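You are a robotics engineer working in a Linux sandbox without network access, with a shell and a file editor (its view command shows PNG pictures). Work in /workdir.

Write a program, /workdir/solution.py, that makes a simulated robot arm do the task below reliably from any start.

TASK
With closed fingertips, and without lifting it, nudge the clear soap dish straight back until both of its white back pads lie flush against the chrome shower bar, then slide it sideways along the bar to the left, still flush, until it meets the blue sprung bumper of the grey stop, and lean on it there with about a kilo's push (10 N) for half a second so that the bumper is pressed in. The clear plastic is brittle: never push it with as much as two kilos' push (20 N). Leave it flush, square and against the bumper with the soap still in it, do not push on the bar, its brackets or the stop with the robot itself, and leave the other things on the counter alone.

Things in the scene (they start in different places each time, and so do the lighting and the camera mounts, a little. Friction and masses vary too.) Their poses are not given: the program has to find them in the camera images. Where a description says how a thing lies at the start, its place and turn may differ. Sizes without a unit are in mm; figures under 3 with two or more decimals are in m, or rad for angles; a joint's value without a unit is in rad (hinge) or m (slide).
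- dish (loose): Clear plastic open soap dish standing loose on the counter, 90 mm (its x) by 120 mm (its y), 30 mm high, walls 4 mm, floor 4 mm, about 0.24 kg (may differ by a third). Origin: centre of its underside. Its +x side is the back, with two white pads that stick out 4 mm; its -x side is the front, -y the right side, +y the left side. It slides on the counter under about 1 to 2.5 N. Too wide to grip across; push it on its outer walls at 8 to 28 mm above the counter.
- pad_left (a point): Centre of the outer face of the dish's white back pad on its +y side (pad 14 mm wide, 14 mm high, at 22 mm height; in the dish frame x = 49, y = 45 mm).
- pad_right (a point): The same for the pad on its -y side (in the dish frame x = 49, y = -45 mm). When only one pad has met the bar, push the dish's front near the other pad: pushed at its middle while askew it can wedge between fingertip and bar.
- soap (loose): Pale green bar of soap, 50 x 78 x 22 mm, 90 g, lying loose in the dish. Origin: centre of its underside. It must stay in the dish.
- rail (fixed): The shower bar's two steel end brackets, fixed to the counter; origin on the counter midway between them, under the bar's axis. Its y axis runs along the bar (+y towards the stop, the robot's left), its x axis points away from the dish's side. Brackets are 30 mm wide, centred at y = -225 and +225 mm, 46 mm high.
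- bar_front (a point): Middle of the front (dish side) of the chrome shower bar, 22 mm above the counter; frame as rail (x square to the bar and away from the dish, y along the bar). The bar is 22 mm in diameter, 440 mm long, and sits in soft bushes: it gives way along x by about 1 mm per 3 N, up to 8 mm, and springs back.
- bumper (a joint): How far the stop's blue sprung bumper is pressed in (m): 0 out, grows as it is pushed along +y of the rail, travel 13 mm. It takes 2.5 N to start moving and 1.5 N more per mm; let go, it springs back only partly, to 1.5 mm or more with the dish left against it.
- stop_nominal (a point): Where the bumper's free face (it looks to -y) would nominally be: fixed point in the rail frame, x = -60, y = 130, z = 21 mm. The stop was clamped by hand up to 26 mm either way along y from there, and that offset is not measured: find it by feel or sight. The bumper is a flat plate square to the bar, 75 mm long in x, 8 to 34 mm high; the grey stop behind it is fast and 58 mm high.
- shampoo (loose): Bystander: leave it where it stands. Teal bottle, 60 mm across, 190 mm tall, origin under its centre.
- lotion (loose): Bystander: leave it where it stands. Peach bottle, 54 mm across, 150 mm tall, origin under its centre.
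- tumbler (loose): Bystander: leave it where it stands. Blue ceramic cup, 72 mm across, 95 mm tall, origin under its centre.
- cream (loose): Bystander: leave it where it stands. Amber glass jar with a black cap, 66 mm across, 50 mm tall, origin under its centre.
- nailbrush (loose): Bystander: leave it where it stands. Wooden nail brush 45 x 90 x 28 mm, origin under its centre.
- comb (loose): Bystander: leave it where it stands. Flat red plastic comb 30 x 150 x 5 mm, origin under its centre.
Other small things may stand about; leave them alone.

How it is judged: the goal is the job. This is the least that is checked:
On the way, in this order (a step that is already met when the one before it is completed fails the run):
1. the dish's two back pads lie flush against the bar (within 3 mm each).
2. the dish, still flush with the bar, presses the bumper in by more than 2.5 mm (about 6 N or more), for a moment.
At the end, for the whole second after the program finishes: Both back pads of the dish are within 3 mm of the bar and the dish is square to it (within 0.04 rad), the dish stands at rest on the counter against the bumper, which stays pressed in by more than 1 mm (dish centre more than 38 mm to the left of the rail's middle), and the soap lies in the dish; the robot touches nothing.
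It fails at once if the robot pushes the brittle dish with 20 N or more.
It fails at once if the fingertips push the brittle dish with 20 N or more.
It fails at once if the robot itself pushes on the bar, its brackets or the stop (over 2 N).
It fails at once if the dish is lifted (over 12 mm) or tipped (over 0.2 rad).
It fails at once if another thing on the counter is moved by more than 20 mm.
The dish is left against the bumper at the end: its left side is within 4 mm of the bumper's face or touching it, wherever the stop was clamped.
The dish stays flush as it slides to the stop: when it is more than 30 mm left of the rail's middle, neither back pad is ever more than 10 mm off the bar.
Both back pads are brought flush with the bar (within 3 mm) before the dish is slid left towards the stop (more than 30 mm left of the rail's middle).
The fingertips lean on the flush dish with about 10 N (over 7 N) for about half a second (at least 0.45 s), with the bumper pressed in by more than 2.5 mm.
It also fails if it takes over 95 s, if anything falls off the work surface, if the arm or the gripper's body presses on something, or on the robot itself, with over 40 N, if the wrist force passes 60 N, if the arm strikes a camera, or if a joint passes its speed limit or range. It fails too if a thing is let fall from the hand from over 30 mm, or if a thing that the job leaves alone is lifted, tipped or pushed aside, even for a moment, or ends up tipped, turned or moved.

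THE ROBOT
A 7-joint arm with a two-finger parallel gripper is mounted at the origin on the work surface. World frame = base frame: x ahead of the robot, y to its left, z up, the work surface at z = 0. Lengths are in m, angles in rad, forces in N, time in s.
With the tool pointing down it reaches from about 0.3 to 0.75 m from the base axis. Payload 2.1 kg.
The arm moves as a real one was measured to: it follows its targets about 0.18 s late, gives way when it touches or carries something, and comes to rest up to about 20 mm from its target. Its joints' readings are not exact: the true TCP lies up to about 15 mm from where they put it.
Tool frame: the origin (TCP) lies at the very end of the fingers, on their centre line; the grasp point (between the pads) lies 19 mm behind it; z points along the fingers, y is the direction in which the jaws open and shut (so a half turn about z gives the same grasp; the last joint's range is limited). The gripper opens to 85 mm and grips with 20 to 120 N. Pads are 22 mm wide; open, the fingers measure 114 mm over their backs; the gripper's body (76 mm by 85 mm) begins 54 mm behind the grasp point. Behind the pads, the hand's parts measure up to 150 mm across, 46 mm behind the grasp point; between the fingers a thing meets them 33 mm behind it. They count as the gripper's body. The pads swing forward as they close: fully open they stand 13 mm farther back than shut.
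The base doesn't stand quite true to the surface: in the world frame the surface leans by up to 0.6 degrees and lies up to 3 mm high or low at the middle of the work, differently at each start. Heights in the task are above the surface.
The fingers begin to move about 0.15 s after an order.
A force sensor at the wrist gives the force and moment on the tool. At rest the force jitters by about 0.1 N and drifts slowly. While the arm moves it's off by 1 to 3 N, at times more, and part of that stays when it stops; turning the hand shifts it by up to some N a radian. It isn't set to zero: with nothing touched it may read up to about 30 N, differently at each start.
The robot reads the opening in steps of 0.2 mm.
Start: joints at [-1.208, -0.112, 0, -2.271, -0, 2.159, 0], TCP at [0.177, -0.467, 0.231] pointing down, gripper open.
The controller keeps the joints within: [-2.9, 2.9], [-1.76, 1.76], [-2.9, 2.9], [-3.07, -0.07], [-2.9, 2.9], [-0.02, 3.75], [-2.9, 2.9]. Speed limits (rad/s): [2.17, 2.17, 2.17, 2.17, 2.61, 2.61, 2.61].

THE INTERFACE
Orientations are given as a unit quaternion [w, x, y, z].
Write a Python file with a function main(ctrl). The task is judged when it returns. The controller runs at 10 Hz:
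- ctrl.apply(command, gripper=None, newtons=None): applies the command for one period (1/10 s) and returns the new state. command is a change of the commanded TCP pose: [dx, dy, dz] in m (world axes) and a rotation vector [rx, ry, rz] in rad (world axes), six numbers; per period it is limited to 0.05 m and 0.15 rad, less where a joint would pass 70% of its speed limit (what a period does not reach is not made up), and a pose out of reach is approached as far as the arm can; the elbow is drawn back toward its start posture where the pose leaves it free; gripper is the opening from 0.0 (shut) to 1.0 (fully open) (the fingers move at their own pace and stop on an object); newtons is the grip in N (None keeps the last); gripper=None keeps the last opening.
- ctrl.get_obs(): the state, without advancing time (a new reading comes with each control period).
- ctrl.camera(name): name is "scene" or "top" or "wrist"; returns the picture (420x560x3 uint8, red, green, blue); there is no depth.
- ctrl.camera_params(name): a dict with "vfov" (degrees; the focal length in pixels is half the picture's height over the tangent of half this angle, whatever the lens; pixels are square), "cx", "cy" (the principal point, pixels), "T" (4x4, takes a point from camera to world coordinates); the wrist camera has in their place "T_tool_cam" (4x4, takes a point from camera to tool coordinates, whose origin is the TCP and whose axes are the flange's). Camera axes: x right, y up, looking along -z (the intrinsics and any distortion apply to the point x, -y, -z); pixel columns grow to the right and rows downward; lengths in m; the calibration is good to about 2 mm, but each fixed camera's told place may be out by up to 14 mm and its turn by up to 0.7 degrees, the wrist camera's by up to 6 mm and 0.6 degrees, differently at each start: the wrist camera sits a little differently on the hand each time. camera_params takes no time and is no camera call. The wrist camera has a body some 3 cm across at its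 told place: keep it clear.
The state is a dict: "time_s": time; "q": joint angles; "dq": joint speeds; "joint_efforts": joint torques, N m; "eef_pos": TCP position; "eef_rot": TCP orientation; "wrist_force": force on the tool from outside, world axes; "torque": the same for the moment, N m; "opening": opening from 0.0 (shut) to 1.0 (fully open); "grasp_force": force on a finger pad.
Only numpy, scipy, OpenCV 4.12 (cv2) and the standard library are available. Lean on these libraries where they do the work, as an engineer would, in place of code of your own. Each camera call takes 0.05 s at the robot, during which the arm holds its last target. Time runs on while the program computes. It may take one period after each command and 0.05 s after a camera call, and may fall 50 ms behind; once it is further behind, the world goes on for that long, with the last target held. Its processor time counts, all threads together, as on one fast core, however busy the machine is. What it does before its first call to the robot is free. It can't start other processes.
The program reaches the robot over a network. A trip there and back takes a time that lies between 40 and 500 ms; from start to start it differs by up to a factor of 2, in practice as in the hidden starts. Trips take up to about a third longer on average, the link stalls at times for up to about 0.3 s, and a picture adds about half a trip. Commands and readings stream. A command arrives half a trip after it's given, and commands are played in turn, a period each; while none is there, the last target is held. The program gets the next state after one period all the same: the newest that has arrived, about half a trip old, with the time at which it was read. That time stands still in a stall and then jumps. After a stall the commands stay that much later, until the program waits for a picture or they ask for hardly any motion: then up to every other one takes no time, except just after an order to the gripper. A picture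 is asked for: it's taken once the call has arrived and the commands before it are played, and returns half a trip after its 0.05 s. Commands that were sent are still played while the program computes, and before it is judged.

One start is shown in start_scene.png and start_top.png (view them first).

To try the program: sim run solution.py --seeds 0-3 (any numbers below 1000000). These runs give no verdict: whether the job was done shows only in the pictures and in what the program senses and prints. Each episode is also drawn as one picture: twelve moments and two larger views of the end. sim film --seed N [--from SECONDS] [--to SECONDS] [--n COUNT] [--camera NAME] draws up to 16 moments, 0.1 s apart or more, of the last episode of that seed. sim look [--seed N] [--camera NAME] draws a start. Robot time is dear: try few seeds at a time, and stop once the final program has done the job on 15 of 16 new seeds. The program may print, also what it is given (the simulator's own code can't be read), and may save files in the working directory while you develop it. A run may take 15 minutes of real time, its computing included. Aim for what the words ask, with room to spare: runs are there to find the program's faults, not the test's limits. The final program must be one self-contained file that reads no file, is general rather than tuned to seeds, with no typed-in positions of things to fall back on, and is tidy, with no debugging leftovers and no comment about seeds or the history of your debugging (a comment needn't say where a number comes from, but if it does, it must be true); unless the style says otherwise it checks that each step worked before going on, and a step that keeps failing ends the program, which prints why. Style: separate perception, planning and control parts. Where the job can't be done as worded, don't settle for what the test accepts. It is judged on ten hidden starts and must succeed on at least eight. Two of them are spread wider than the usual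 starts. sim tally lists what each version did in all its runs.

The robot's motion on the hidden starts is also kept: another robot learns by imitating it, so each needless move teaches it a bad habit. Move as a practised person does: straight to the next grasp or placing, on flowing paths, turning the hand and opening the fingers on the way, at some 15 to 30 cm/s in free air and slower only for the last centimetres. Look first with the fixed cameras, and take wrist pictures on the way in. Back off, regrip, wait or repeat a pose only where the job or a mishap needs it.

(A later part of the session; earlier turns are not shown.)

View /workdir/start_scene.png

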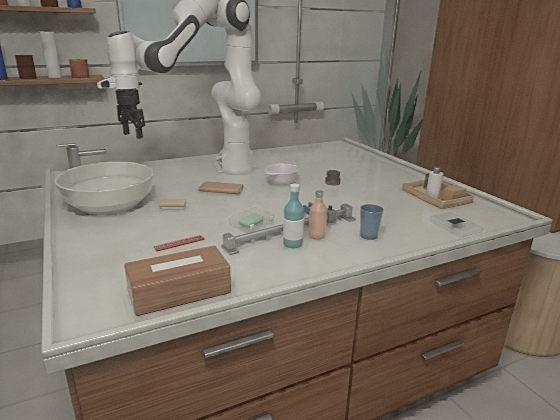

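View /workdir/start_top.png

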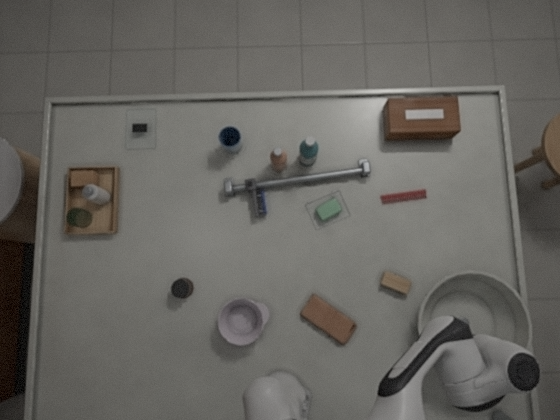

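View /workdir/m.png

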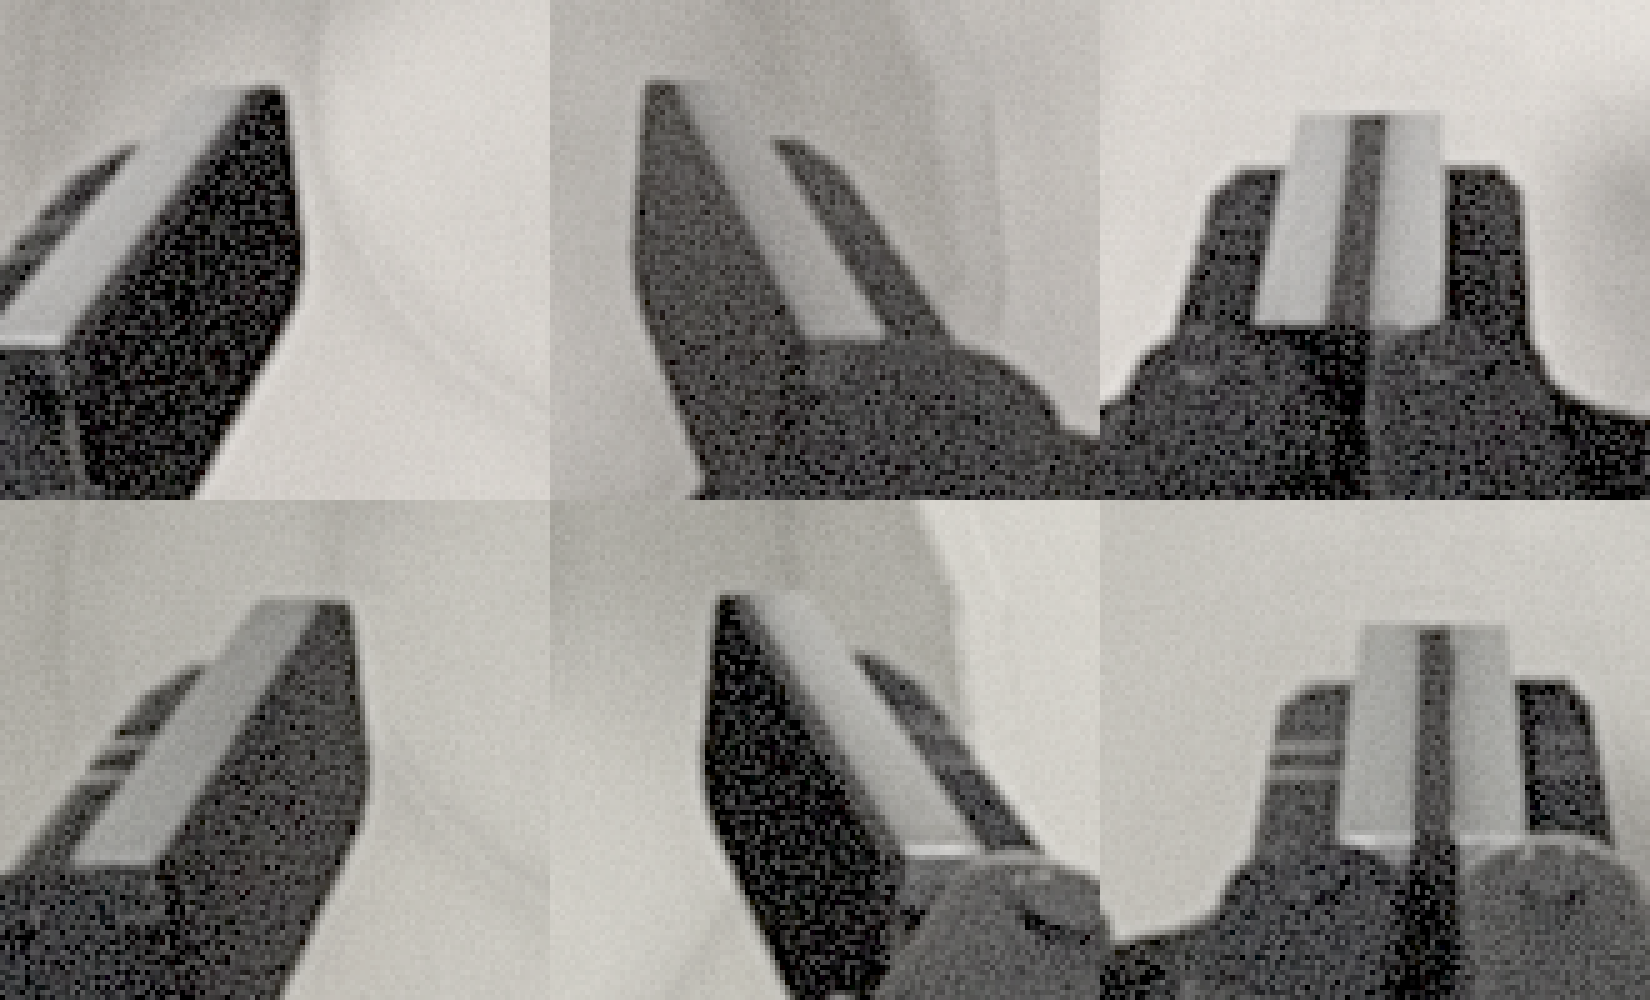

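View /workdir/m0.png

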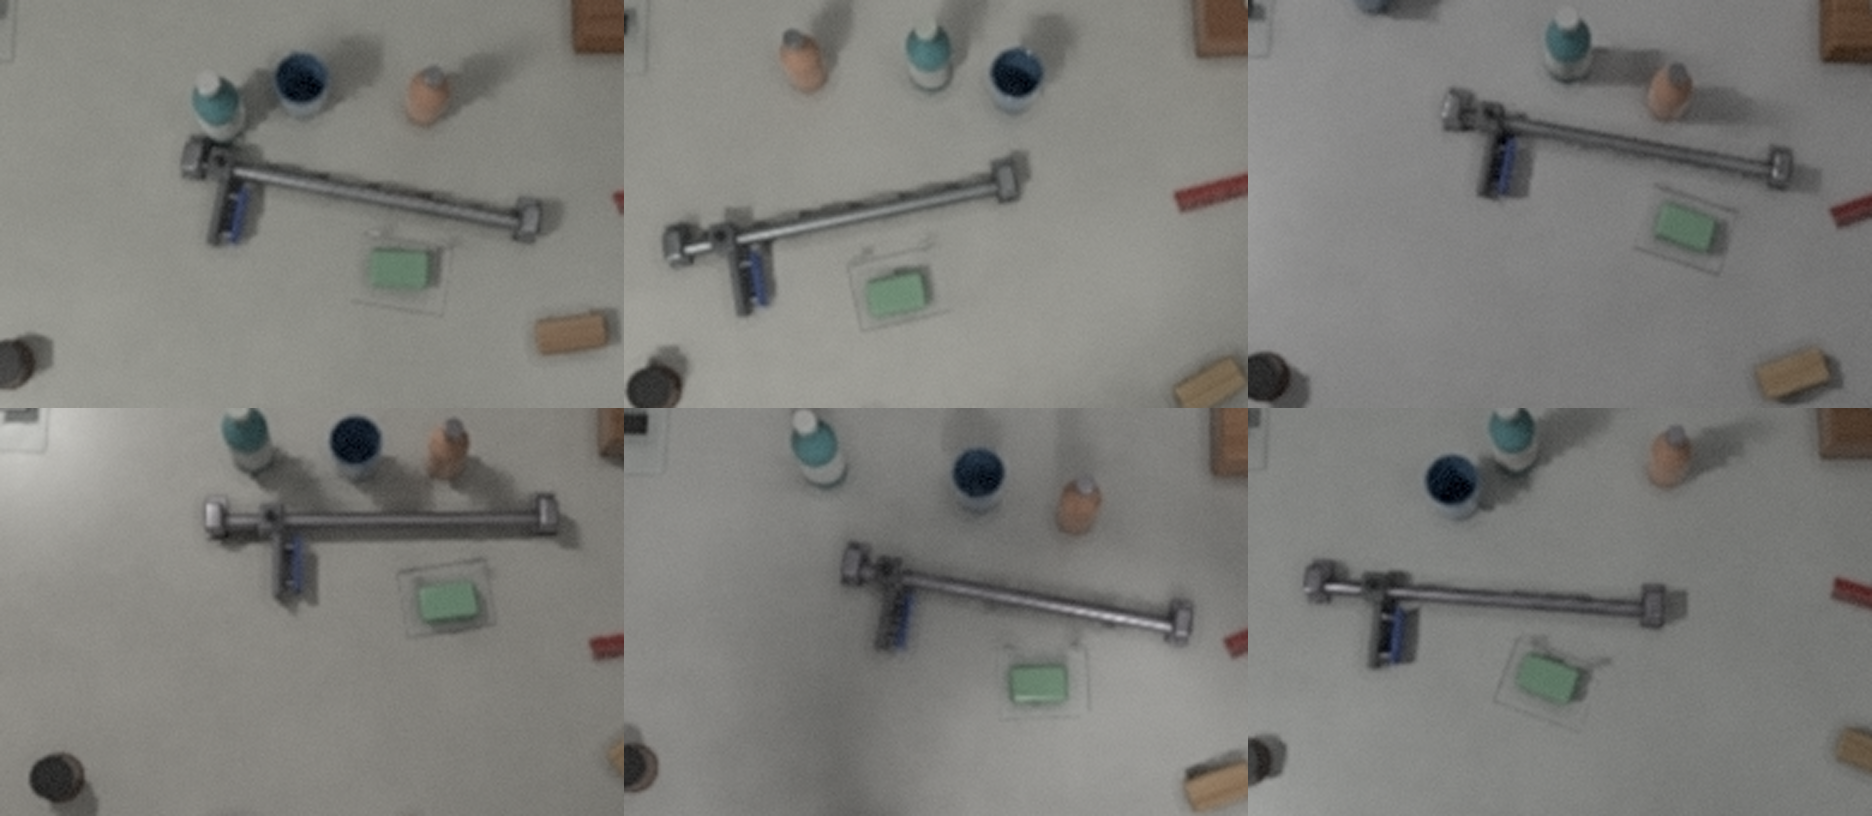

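```bash
cd /workdir; mkdir -p dev/looks; for s in $(seq 0 19); do f=$(sim look --seed $s --camera wrist | awk '{print $2}'); cp $f dev/looks/w$s.png; done; for s in $(seq 0 29); do f=$(sim look --seed $s --camera top | awk '{print $2}'); cp $f dev/looks/t$s.png; done
python3 -c "
import cv2,numpy as np
im=[cv2.imread(f'dev/looks/w{i}.png')[230:420,60:500] for i in range(20)]
cv2.imwrite('m.png',np.vstack([np.hstack(im[i:i+4]) for i in range(0,20,4)]))
im=[cv2.imread(f'dev/looks/t{i}.png')[90:350,120:470] for i in range(30)]
cv2.imwrite('m0.png',np.vstack([np.hstack(im[i:i+5]) for i in range(5,30,5)]))
"
```

View /workdir/m.png

View /workdir/m0.png

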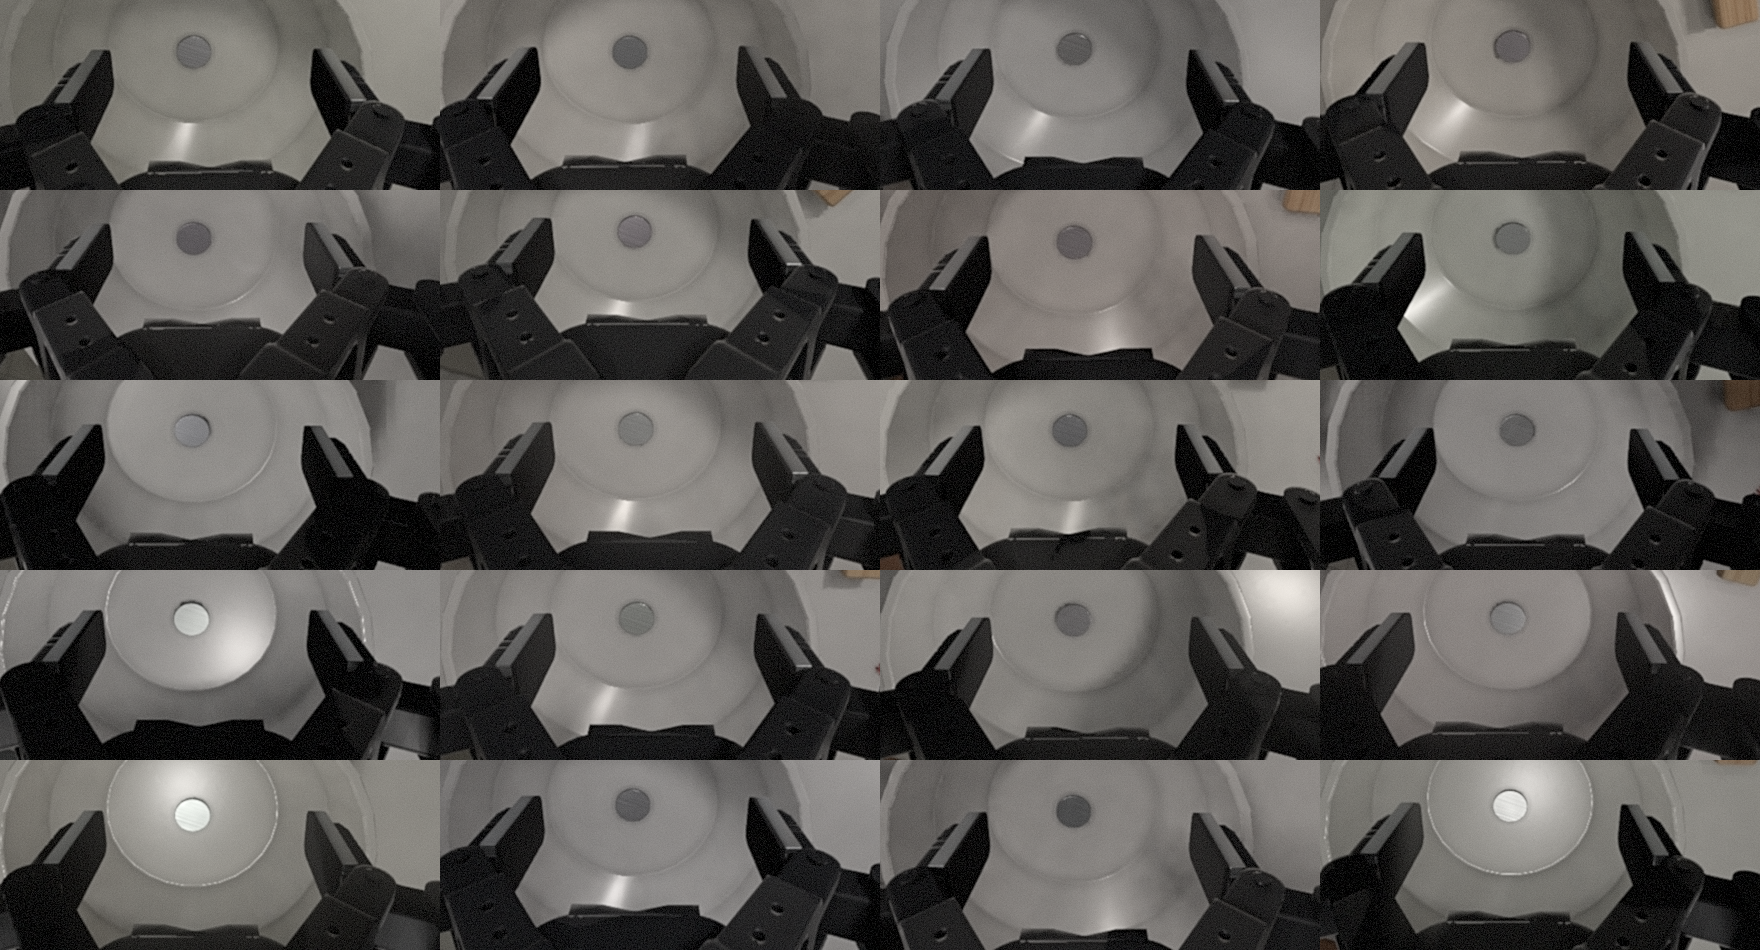

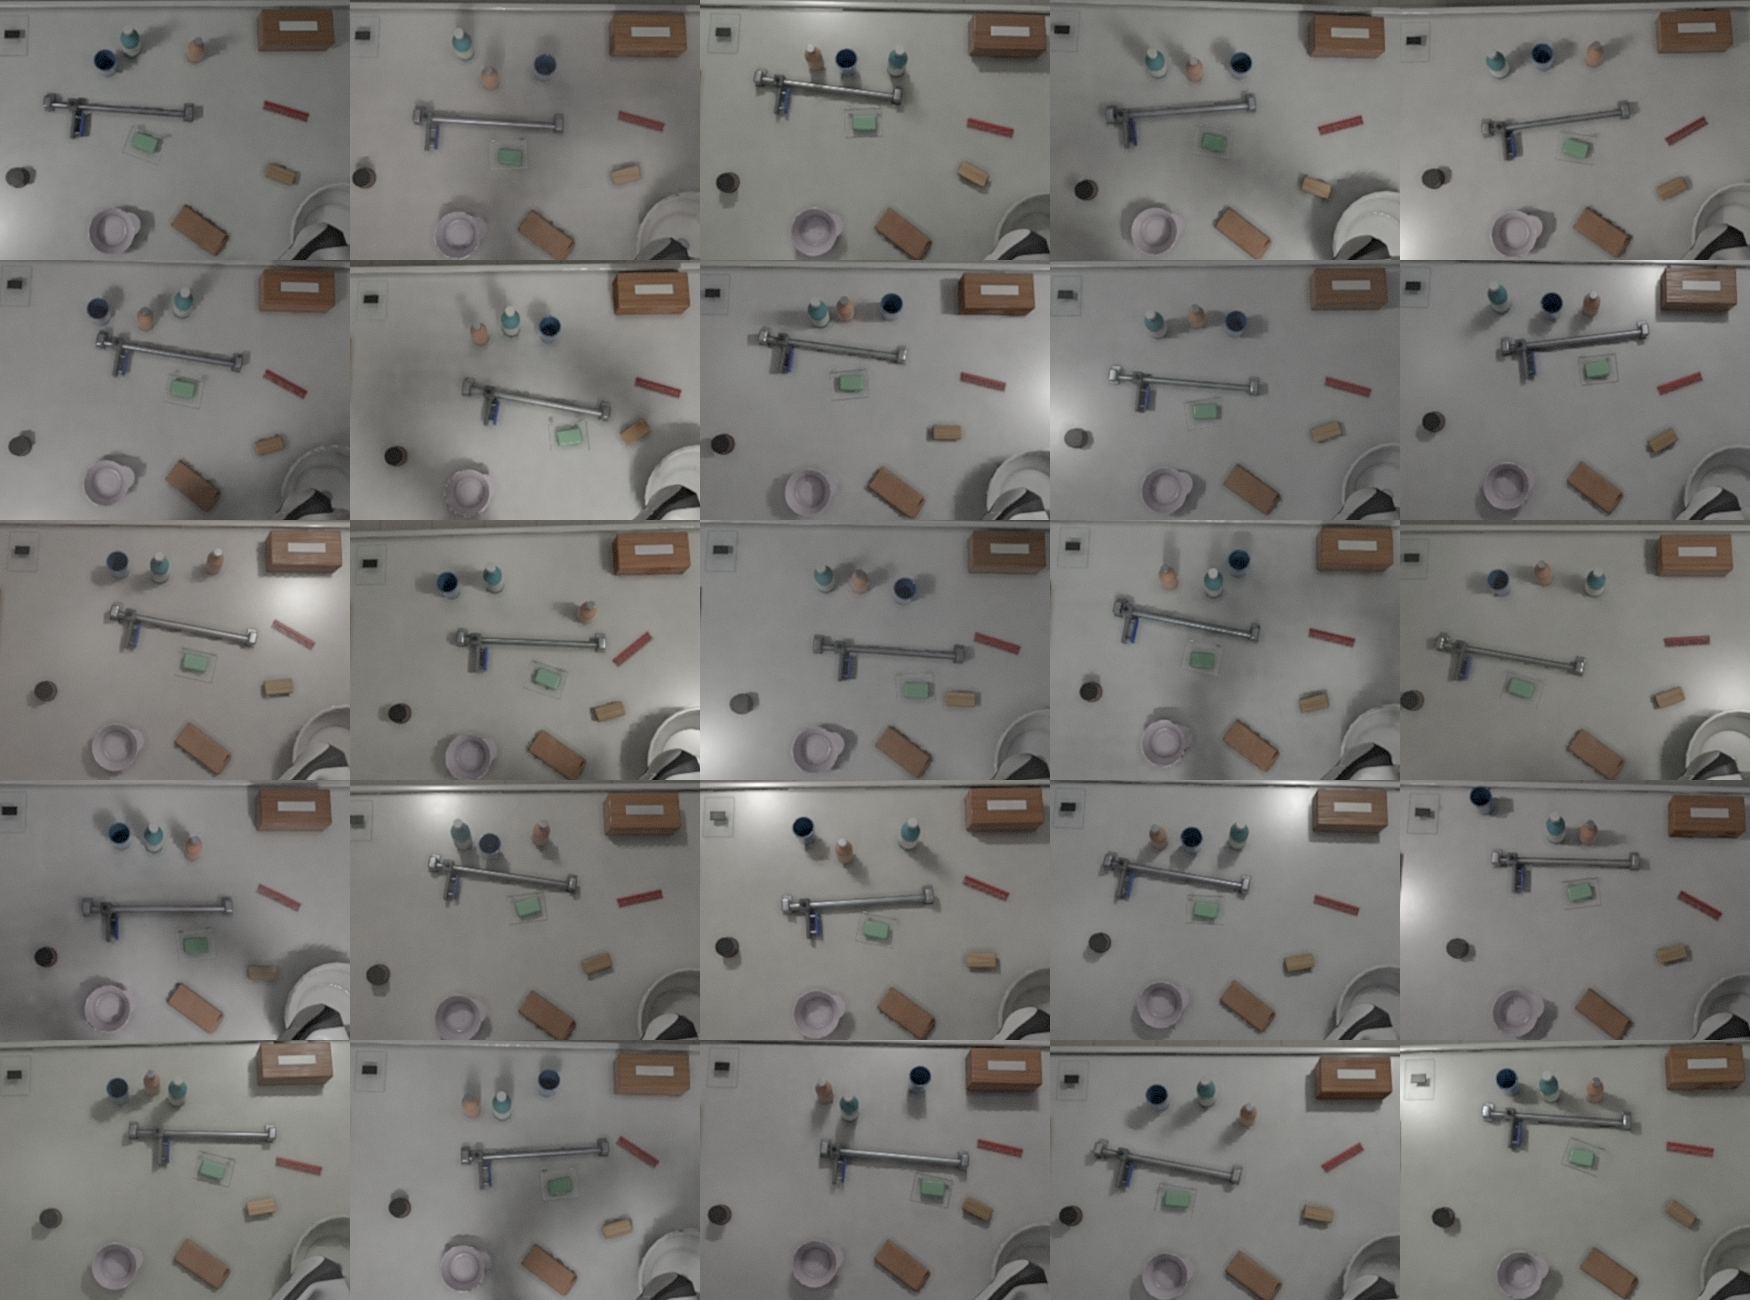

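```bash
cd /workdir; cat > dev/part1.py <<'E'
"""Nudge the soap dish flush against the shower bar, slide it to the stop and lean on the bumper.

The file has four parts: perception (pictures to poses), planning (poses to fingertip paths),
control (following paths and forces) and the task that strings them together.
All poses are in the world frame as the joint readings tell it. Units: m, rad, N, s.
"""
import itertools
from collections import deque
from dataclasses import dataclass

import cv2
import numpy as np
from scipy.optimize import least_squares
from scipy.spatial.transform import Rotation, Slerp

# Sizes of the things.
DISH_HALF_X, DISH_HALF_Y, DISH_HEIGHT, DISH_WALL = 0.045, 0.060, 0.030, 0.004
PAD_X, PAD_Y, PAD_HALF, PAD_TOP = 0.049, 0.045, 0.007, 0.029
SOAP_HALF, SOAP_ROUNDING = np.array([0.025, 0.039, 0.011]), 0.006
BAR_RADIUS, BAR_HEIGHT = 0.011, 0.022
BUMPER_TOP = 0.034
FLUSH_X = -BAR_RADIUS - PAD_X       # the flush dish's centre, from the bar's axis

# Sizes of the hand, in the tool frame.
TIP_HALF_WIDTH, TIP_HALF_THICKNESS = 0.011, 0.007
OPEN_HALF_GAP, OPEN_SETBACK = 0.0425, 0.013


class Failure(Exception):
    """A step did not work and cannot be put right."""


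@dataclass
class Frame:
    """An upright frame standing on the counter."""
    origin: np.ndarray
    yaw: float

    @property
    def axes(self):
        return Rotation.from_euler("z", self.yaw).as_matrix()

    def to_world(self, points):
        return np.asarray(points) @ self.axes.T + self.origin

    def to_local(self, points):
        return (np.asarray(points) - self.origin) @ self.axes


# --------------------------------------------------------------------------- perception

class View:
    """A picture with its camera's pinhole model."""

    def __init__(self, picture, params, pose):
        self.rgb = cv2.GaussianBlur(picture.astype(np.float32), (0, 0), 0.8) + 4.0
        self.grey = self.rgb.mean(axis=2)
        self.focal = picture.shape[0] / 2 / np.tan(np.radians(params["vfov"]) / 2)
        self.centre = np.array([params["cx"], params["cy"]])
        self.axes = pose[:3, :3] * [1, -1, -1]
        self.position = pose[:3, 3]

    def project(self, points):
        local = (points - self.position) @ self.axes
        return self.focal * local[..., :2] / local[..., 2:] + self.centre

    def on_plane(self, pixels, height):
        """Where the pixels' rays meet the level plane at this height."""
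        flat = (np.asarray(pixels, float) - self.centre) / self.focal
        rays = np.concatenate([flat, np.ones_like(flat[..., :1])], axis=-1) @ self.axes.T
        return self.position + rays * (height - self.position[2]) / rays[..., 2:]

    def tint(self, channel):
        """By what share one colour exceeds the other two, with the light's own colour taken out."""
        rgb = self.rgb / np.median(self.rgb[::8, ::8] / self.grey[::8, ::8, None], axis=(0, 1))
        return (rgb[..., channel] - np.delete(rgb, channel, axis=2).max(axis=2)) / self.grey

    def gripper_mask(self):
        """The black shape that reaches into a wrist picture from below."""
        _, labels = cv2.connectedComponents((self.grey < 0.36 * np.median(self.grey)).astype(np.uint8))
        touching = np.unique(labels[-1])
        return np.isin(labels, touching[touching > 0])


def grow(mask, pixels):
    return cv2.dilate(mask.astype(np.uint8), np.ones((2 * pixels + 1,) * 2, np.uint8)) > 0


def pixels_of(mask):
    return np.argwhere(mask)[:, ::-1]


class EdgeMeter:
    """Measures the relative step in brightness across straight edges given in 3D."""

    def __init__(self, view, ignore=None):
        self.view = view
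        log = np.log(view.grey)
        self.gradient = np.dstack([cv2.Sobel(log, cv2.CV_32F, 1, 0), cv2.Sobel(log, cv2.CV_32F, 0, 1)]) / 8
        if ignore is not None:
            self.gradient[ignore] = 0

    def __call__(self, starts, ends, limit, samples):
        """Mean slope per edge, clipped at `limit`; positive if the edge has its dark side on its left."""
        a, b = (self.view.project(p).astype(np.float32) for p in (starts, ends))
        along = b - a
        steps = (np.arange(samples, dtype=np.float32) + 0.5) / samples
        u, v = ((a[..., i, None] + steps * along[..., i, None]).reshape(len(a), -1) for i in (0, 1))
        slope = cv2.remap(self.gradient, u, v, cv2.INTER_LINEAR).reshape(*a.shape[:-1], samples, 2)
        along /= np.linalg.norm(along, axis=-1, keepdims=True) + 1e-6
        across = slope[..., 1] * along[..., 0, None] - slope[..., 0] * along[..., 1, None]
        return np.clip(across / limit, -1, 1).mean(axis=-1)


def grid(*ranges):
    return np.array(list(itertools.product(*ranges)))


def climb(score, start, steps, rounds=7):
    """Pattern search for the maximum of a score that rates many candidates at once."""
    pattern = grid(*[(-1, 0, 1) if step else (0,) for step in steps]) * steps
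    for k in range(rounds):
        candidates = start + pattern * 0.65 ** k
        scores = score(candidates)
        start = candidates[scores.argmax()]
    return start, scores.max()


def placed(points, poses):
    """Model points (n, 3) put at each of the poses (m, 4: x, y, z, yaw), as (m, n, 3)."""
    turns = Rotation.from_rotvec(np.outer(poses[:, 3], [0, 0, 1])).as_matrix()
    return points @ turns.transpose(0, 2, 1) + poses[:, None, :3]


def calibrate_wrist_camera(picture, params):
    """The camera's mount, shifted so that the open fingers' pads appear where they really are."""
    mount = params["T_tool_cam"].copy()
    meter = EdgeMeter(View(picture, params, mount))
    x, y, z = TIP_HALF_WIDTH, OPEN_HALF_GAP, -OPEN_SETBACK
    outline = np.array([[x, y, z - 0.025], [x, y, z], [-x, y, z], [-x, y + 0.004, z]])
    mirrored = outline[::-1] * [1, -1, 1]
    starts, ends = np.vstack([outline[:-1], mirrored[:-1]]), np.vstack([outline[1:], mirrored[1:]])

    def score(shifts):
        return meter(starts - shifts[:, None], ends - shifts[:, None], 0.5, 8).mean(axis=1)

    candidates = grid(*[np.arange(-0.009, 0.0091, 0.001)] * 3)
    shift, quality = climb(score, candidates[score(candidates).argmax()], [0.0005] * 3)
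    if quality < 0.2:
        raise Failure("the wrist camera does not show the open fingers")
    mount[:3, 3] += shift
    return mount


def soap_mask(view):
    """The green patch that is most like the soap in size and shape."""
    green = view.tint(1)
    count, labels, stats, centres = cv2.connectedComponentsWithStats((green > 0.10).astype(np.uint8))
    best, least = None, 0.9
    for k in np.flatnonzero(stats[1:, cv2.CC_STAT_AREA] > 60) + 1:
        patch = view.on_plane(pixels_of(labels == k), 0.02)[:, :2]
        sides = np.sort(cv2.minAreaRect(patch.astype(np.float32))[1])
        misfit = np.abs(np.log(sides / (2 * SOAP_HALF[:2]))).sum()
        if misfit < least and np.linalg.norm(patch.mean(axis=0)) < 0.8:
            best, least = labels == k, misfit
    if best is None:
        raise Failure("the soap is not in view")
    return grow(best, 2) & (green > 0.5 * np.median(green[best]))


def rough_soap(view, mask):
    """The soap's frame from its patch alone, taking the counter to be at z = 0."""
    patch = view.on_plane(pixels_of(mask), 0.02)[:, :2]
    short_axis = np.linalg.eigh(np.cov(patch.T))[1][:, 0]
    return Frame(np.append(patch.mean(axis=0), 0.0), np.arctan(short_axis[1] / short_axis[0]))


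def fit_soap(view, mask, hidden):
    """The soap's frame from its outline. Its known size gives the height of the counter."""
    border = np.ones_like(mask)
    border[2:-2, 2:-2] = False
    outline = pixels_of((grow(mask, 1) & grow(~mask, 1)) & ~hidden & ~border)
    low, high = view.on_plane(outline, 0.0), view.on_plane(outline, 1.0)
    levels = np.linspace(-1, 1, 12) * SOAP_HALF[2]
    middle = DISH_WALL + SOAP_HALF[2]

    def misses(pose):
        rays = low[:, None] + (high - low)[:, None] * (pose[2] + middle + levels)[:, None]
        beyond = np.abs(Frame(pose[:3] + [0, 0, middle], pose[3]).to_local(rays)) - SOAP_HALF + SOAP_ROUNDING
        distance = np.linalg.norm(np.maximum(beyond, 0), axis=2) + np.minimum(beyond.max(axis=2), 0)
        return 1000 * (distance.min(axis=1) - SOAP_ROUNDING)

    guess = rough_soap(view, mask)
    pose = least_squares(misses, [*guess.origin, guess.yaw], loss="soft_l1", x_scale=[1, 1, 1, 20], ftol=1e-4).x
    return Frame(pose[:3], pose[3])


def dish_edges(eye):
    """The dish's edges as seen from `eye` (dish frame): starts, ends and weights.

    Upright faces show darker than the counter, the pads' tops brighter.
    """
    edges = []

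    def add_face(corners, weights):
        corners = np.array(corners, float)
        if np.cross(corners[1] - corners[0], corners[2] - corners[1]) @ (eye - corners[0]) > 0:
            edges.extend(zip(corners, np.roll(corners, -1, axis=0), weights))

    signs = np.array([[1, -1], [1, 1], [-1, 1], [-1, -1]])
    outer = signs * [DISH_HALF_X, DISH_HALF_Y]
    inner = outer - signs * DISH_WALL
    for a, b in zip(outer, np.roll(outer, -1, axis=0)):
        add_face([[*a, 0], [*b, 0], [*b, DISH_HEIGHT], [*a, DISH_HEIGHT]], [1.0, 0.15, 1.0, 0.15])
    for b, a in zip(inner, np.roll(inner, -1, axis=0)):
        add_face([[*a, DISH_WALL], [*b, DISH_WALL], [*b, DISH_HEIGHT], [*a, DISH_HEIGHT]], [0.5, 0.0, 0.5, 0.0])
    for y in (-PAD_Y, PAD_Y):
        top = signs * [DISH_WALL / 2, PAD_HALF] + [PAD_X - DISH_WALL / 2, y]
        add_face([[*corner, PAD_TOP] for corner in top], [-0.25, -0.1, -0.15, -0.1])
    return [np.array(column) for column in zip(*(edge for edge in edges if edge[2]))]


def fit_dish(view, soap, ignore):
    """The dish's frame, from its faint edges around the soap."""
    meter = EdgeMeter(view, ignore)

    def scorer(pose):
        starts, ends, weights = dish_edges(Frame(pose[:3], pose[3]).to_local(view.position))
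        return lambda poses: meter(placed(starts, poses), placed(ends, poses), 0.025, 24) @ weights

    offsets = np.arange(-0.018, 0.0181, 0.001)
    guesses = []
    for yaw in soap.yaw + np.arange(-0.36, 0.361, 0.03):
        pose = np.append(soap.origin, yaw)
        score = scorer(pose)
        for axis in Frame(soap.origin, yaw).axes.T[:2]:
            candidates = pose + np.outer(offsets, np.append(axis, 0))
            scores = score(candidates)
            pose = candidates[scores.argmax()]
        guesses.append((scores.max(), pose))
    guesses.sort(key=lambda guess: -guess[0])
    fits = [climb(scorer(pose), pose, [0.0008, 0.0008, 0.002, 0.012]) for _, pose in guesses[:3]]
    pose, quality = max(fits, key=lambda fit: fit[1])
    return Frame(pose[:3], pose[3]), quality


def fit_bar(view, near, distances, yaws, ignore=None):
    """A frame under the bar's axis, abreast of the point `near`, with y along the bar.

    The bar is sought at the given distances from that point and with the given yaws.
    """
    meter = EdgeMeter(view, ignore)

    def score(candidates):
        distance, yaw = candidates.T
        across = np.stack([np.cos(yaw), np.sin(yaw), 0 * yaw], axis=1)
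        along = np.cross([0, 0, 1], across)
        axis = near + [0, 0, BAR_HEIGHT] + distance[:, None] * across
        flank = np.cross(along, view.position - axis)
        flank *= BAR_RADIUS / np.linalg.norm(flank, axis=1, keepdims=True)
        right, left = axis - 0.09 * along, axis + 0.16 * along
        starts, ends = np.stack([right + flank, left - flank], 1), np.stack([left + flank, right - flank], 1)
        return meter(starts, ends, 0.15, 50).mean(axis=1)

    candidates = grid(distances, yaws)
    steps = [distances[1] - distances[0], yaws[1] - yaws[0]]
    (distance, yaw), quality = climb(score, candidates[score(candidates).argmax()], steps)
    return Frame(Frame(near, yaw).to_world([distance, 0, 0]), yaw), quality


def find_bumper(view, rail):
    """The y of the bumper's free face in the rail frame, or None if it is not in view."""
    blue = rail.to_local(view.on_plane(pixels_of(view.tint(2) > 0.25), rail.origin[2] + BUMPER_TOP))
    blue = blue[(np.abs(blue[:, 0] - FLUSH_X) < 0.04) & (blue[:, 1] > 0) & (blue[:, 1] < 0.4)]
    return np.percentile(blue[:, 1], 10) if len(blue) >= 10 else None
E
cat > dev/t1.py <<'E'
import sys,pickle,time; sys.path.insert(0,'dev')
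from part1 import *
np.set_printoptions(precision=1,suppress=True)
D=pickle.load(open('dev/s1_1.pkl','rb')); P=D['par']
S=[]
for i in range(20):
    im=cv2.imread(f'dev/looks/w{i}.png')[...,::-1]
    t=time.time(); m=calibrate_wrist_camera(im,P['wrist']); s=(m-P['wrist']['T_tool_cam'])[:3,3]*1000; S.append(s); print(i,s,round(np.linalg.norm(s),1),round(time.time()-t,3))
print(np.mean(S,0),np.std(S,0))
out=[]
for i in range(30):
    im=cv2.imread(f'dev/looks/t{i}.png')[...,::-1].copy()
    t=time.time(); v=View(im,P['top'],P['top']['T']); m=soap_mask(v); s=rough_soap(v,m)
    r,q=fit_bar(v,s.origin,np.arange(0.04,0.24,0.004),np.arange(-0.8,0.8,0.025)); b=find_bumper(v,r)
    print(i,s.origin*1000,'skew %.2f yaw %.2f q %.2f'%(s.yaw-r.yaw,r.yaw,q),r.to_local(s.origin)*1000,b,round(time.time()-t,3))
    for a,c in (([0,-.1,.022],[0,.2,.022]),([-.1,b or 0,.034],[-.02,b or 0,.034])):
        cv2.line(im,*[tuple(int(x) for x in (v.project(r.to_world(p))*16)) for p in (a,c)],(255,0,0),1,cv2.LINE_AA,4)
    out.append(im[140:300,150:430,::-1])
cv2.imwrite('m0.png',np.vstack([np.hstack(out[i:i+6]) for i in range(0,30,6)]))
E
python3 dev/t1.py
```

View /workdir/m0.png

```text
0 [-2.1  2.2  3.9] 4.9 0.047
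1 [-0.8 -3.7  2.2] 4.4 0.041
2 [-2.9  1.   0.5] 3.1 0.04
3 [0.5 0.1 6.4] 6.4 0.054
4 [ 0.6  0.1 -2.5] 2.6 0.051
5 [ 3.5  1.8 -0.3] 4.0 0.044
6 [-0.3  1.9  6.6] 6.9 0.044
7 [ 1.5 -1.4  3. ] 3.6 0.04
8 [ 0.5 -2.   3.1] 3.8 0.041
9 [-0.3  2.   4.8] 5.3 0.043
10 [-4.6 -3.9 -0.7] 6.1 0.04
11 [-5.1  2.   1.1] 5.5 0.043
12 [1.2 0.1 5.9] 6.0 0.04
13 [1.2 3.2 3.9] 5.2 0.041
14 [-3.   2.3  4.5] 5.9 0.045
15 [ 2.2 -5.1  4.8] 7.3 0.042
16 [-1.8 -0.9  4.1] 4.6 0.042
17 [ 5.2 -0.8  4.8] 7.1 0.042
18 [-4.1  1.   6.2] 7.5 0.041
19 [-0.9 -3.1  4.4] 5.4 0.04
[-0.5 -0.2  3.3] [2.6 2.3 2.5]
0 [ 511.5 -122.1    0. ] skew 0.12 yaw -0.19 q 0.59 [-104.7    0.     0. ] 0.21662501902399933 0.089
1 [480.6  44.9   0. ] skew -0.01 yaw 0.20 q 0.77 [-126.8    0.     0. ] 0.1677920239173822 0.07
2 [ 564.8 -173.7    0. ] skew -0.17 yaw -0.20 q 0.74 [-95.6  -0.    0. ] 0.2442997489595237 0.061
3 [ 609.2 -188.6    0. ] skew 0.13 yaw -0.00 q 0.93 [-97.7   0.    0. ] 0.19832723192067875 0.071
4 [ 503.2 -140.9    0. ] skew 0.16 yaw -0.19 q 0.61 [-121.1   -0.     0. ] 0.18556246483869107 0.068
5 [511.3   7.8   0. ] skew -0.30 yaw -0.09 q 0.87 [-100.2   -0.     0. ] 0.19750981580390284 0.072
6 [465.5 -38.6   0. ] skew -0.03 yaw -0.09 q 0.66 [-120.   -0.    0.] None 0.069
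Traceback (most recent call last):
  File "/workdir/dev/t1.py", line 13, in <module>
    t=time.time(); v=View(im,P['top'],P['top']['T']); m=soap_mask(v); s=rough_soap(v,m)
                                                        ~~~~~~~~~^^^
  File "/workdir/dev/part1.py", line 167, in soap_mask
    raise Failure("the soap is not in view")
part1.Failure: the soap is not in view
```

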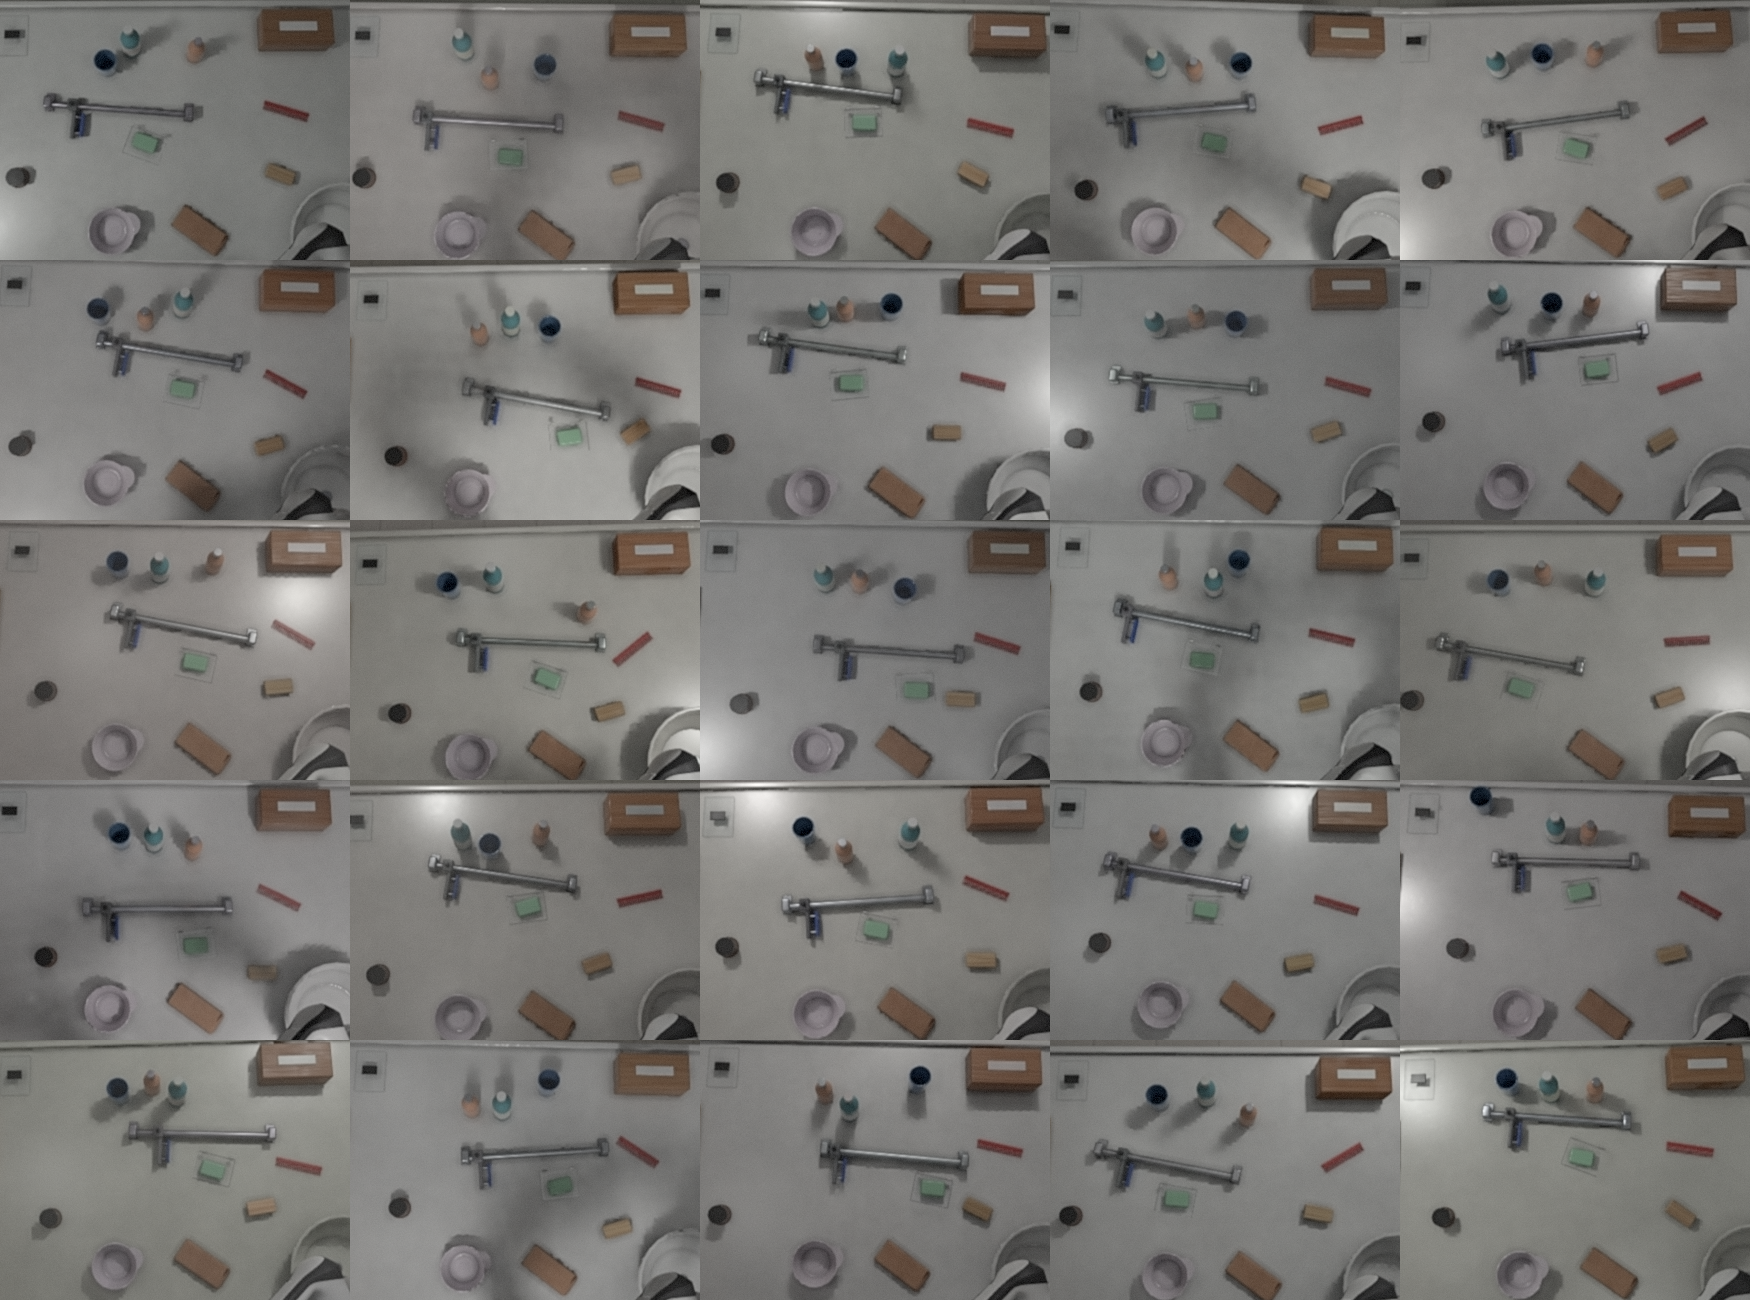

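```bash
cd /workdir; python3 - <<'E'
import re
s=open('dev/part1.py').read()
s=s.replace("""        rgb = self.rgb / np.median(self.rgb[::8, ::8] / self.grey[::8, ::8, None], axis=(0, 1))
        return (rgb[..., channel] - np.delete(rgb, channel, axis=2).max(axis=2)) / self.grey
""","""        others = np.maximum(self.colour[..., channel - 1], self.colour[..., channel - 2])
        return self.colour[..., channel] - others
""").replace('''"""By what share one colour exceeds the other two, with the light's own colour taken out."""''','''"""By what share one of red, green and blue exceeds the other two."""''')
s=s.replace("""        self.rgb = cv2.GaussianBlur(picture.astype(np.float32), (0, 0), 0.8) + 4.0
        self.grey = self.rgb.mean(axis=2)
""","""        rgb = cv2.GaussianBlur(picture.astype(np.float32), (0, 0), 0.8) + 4.0
        self.grey = rgb @ np.full(3, 1 / 3, np.float32)
        self.colour = rgb / self.grey[..., None]
        counter = self.grey[::6, ::6] > np.percentile(self.grey[::6, ::6], 60)
        self.colour /= np.median(self.colour[::6, ::6][counter], axis=0)
""")
s=s.replace("view.tint(2) > 0.25","view.tint(2) > 0.15")
open('dev/part1.py','w').write(s)
s=open('dev/t1.py').read()
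s=s.replace("b,round(time.time()-t,3))","b,round(time.time()-t,3),'green %.2f'%np.median(v.tint(1)[m]),'blue %.2f'%v.tint(2)[tuple(v.project(r.to_world([-.06,(b or 0)+.004,.034])).round().astype(int)[::-1])])").replace("range(20)","range(2)")
open('dev/t1.py','w').write(s)
E
python3 dev/t1.py
```

View /workdir/m0.png

```text
0 [-2.1  2.2  3.9] 4.9 0.055
1 [-0.8 -3.7  2.2] 4.4 0.06
[-1.4 -0.8  3. ] [0.7 3.  0.8]
0 [ 511.3 -122.     0. ] skew 0.12 yaw -0.19 q 0.59 [-104.8    0.     0. ] 0.21410675158781492 0.047 green 0.11 blue 0.32
1 [480.9  44.6   0. ] skew 0.01 yaw 0.20 q 0.77 [-126.4    0.     0. ] 0.16582644041035 0.041 green 0.11 blue 0.32
2 [ 564.9 -173.6    0. ] skew -0.17 yaw -0.20 q 0.74 [-95.6   0.    0. ] 0.24167490625075158 0.038 green 0.14 blue 0.34
3 [ 609.2 -188.6    0. ] skew 0.13 yaw -0.00 q 0.93 [-97.4  -0.    0. ] 0.1951306750734844 0.044 green 0.11 blue 0.28
4 [ 502.8 -140.6    0. ] skew 0.16 yaw -0.19 q 0.61 [-121.6    0.     0. ] 0.18170990467187834 0.035 green 0.12 blue 0.26
5 [511.3   7.6   0. ] skew -0.29 yaw -0.08 q 0.87 [-100.2    0.     0. ] 0.1953711399400574 0.033 green 0.13 blue 0.35
6 [465.5 -38.5   0. ] skew -0.03 yaw -0.08 q 0.66 [-120.3    0.     0. ] 0.23051862174117616 0.035 green 0.11 blue 0.22
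Traceback (most recent call last):
  File "/workdir/dev/t1.py", line 13, in <module>
    t=time.time(); v=View(im,P['top'],P['top']['T']); m=soap_mask(v); s=rough_soap(v,m)
                                                        ~~~~~~~~~^^^
  File "/workdir/dev/part1.py", line 170, in soap_mask
    raise Failure("the soap is not in view")
part1.Failure: the soap is not in view
```

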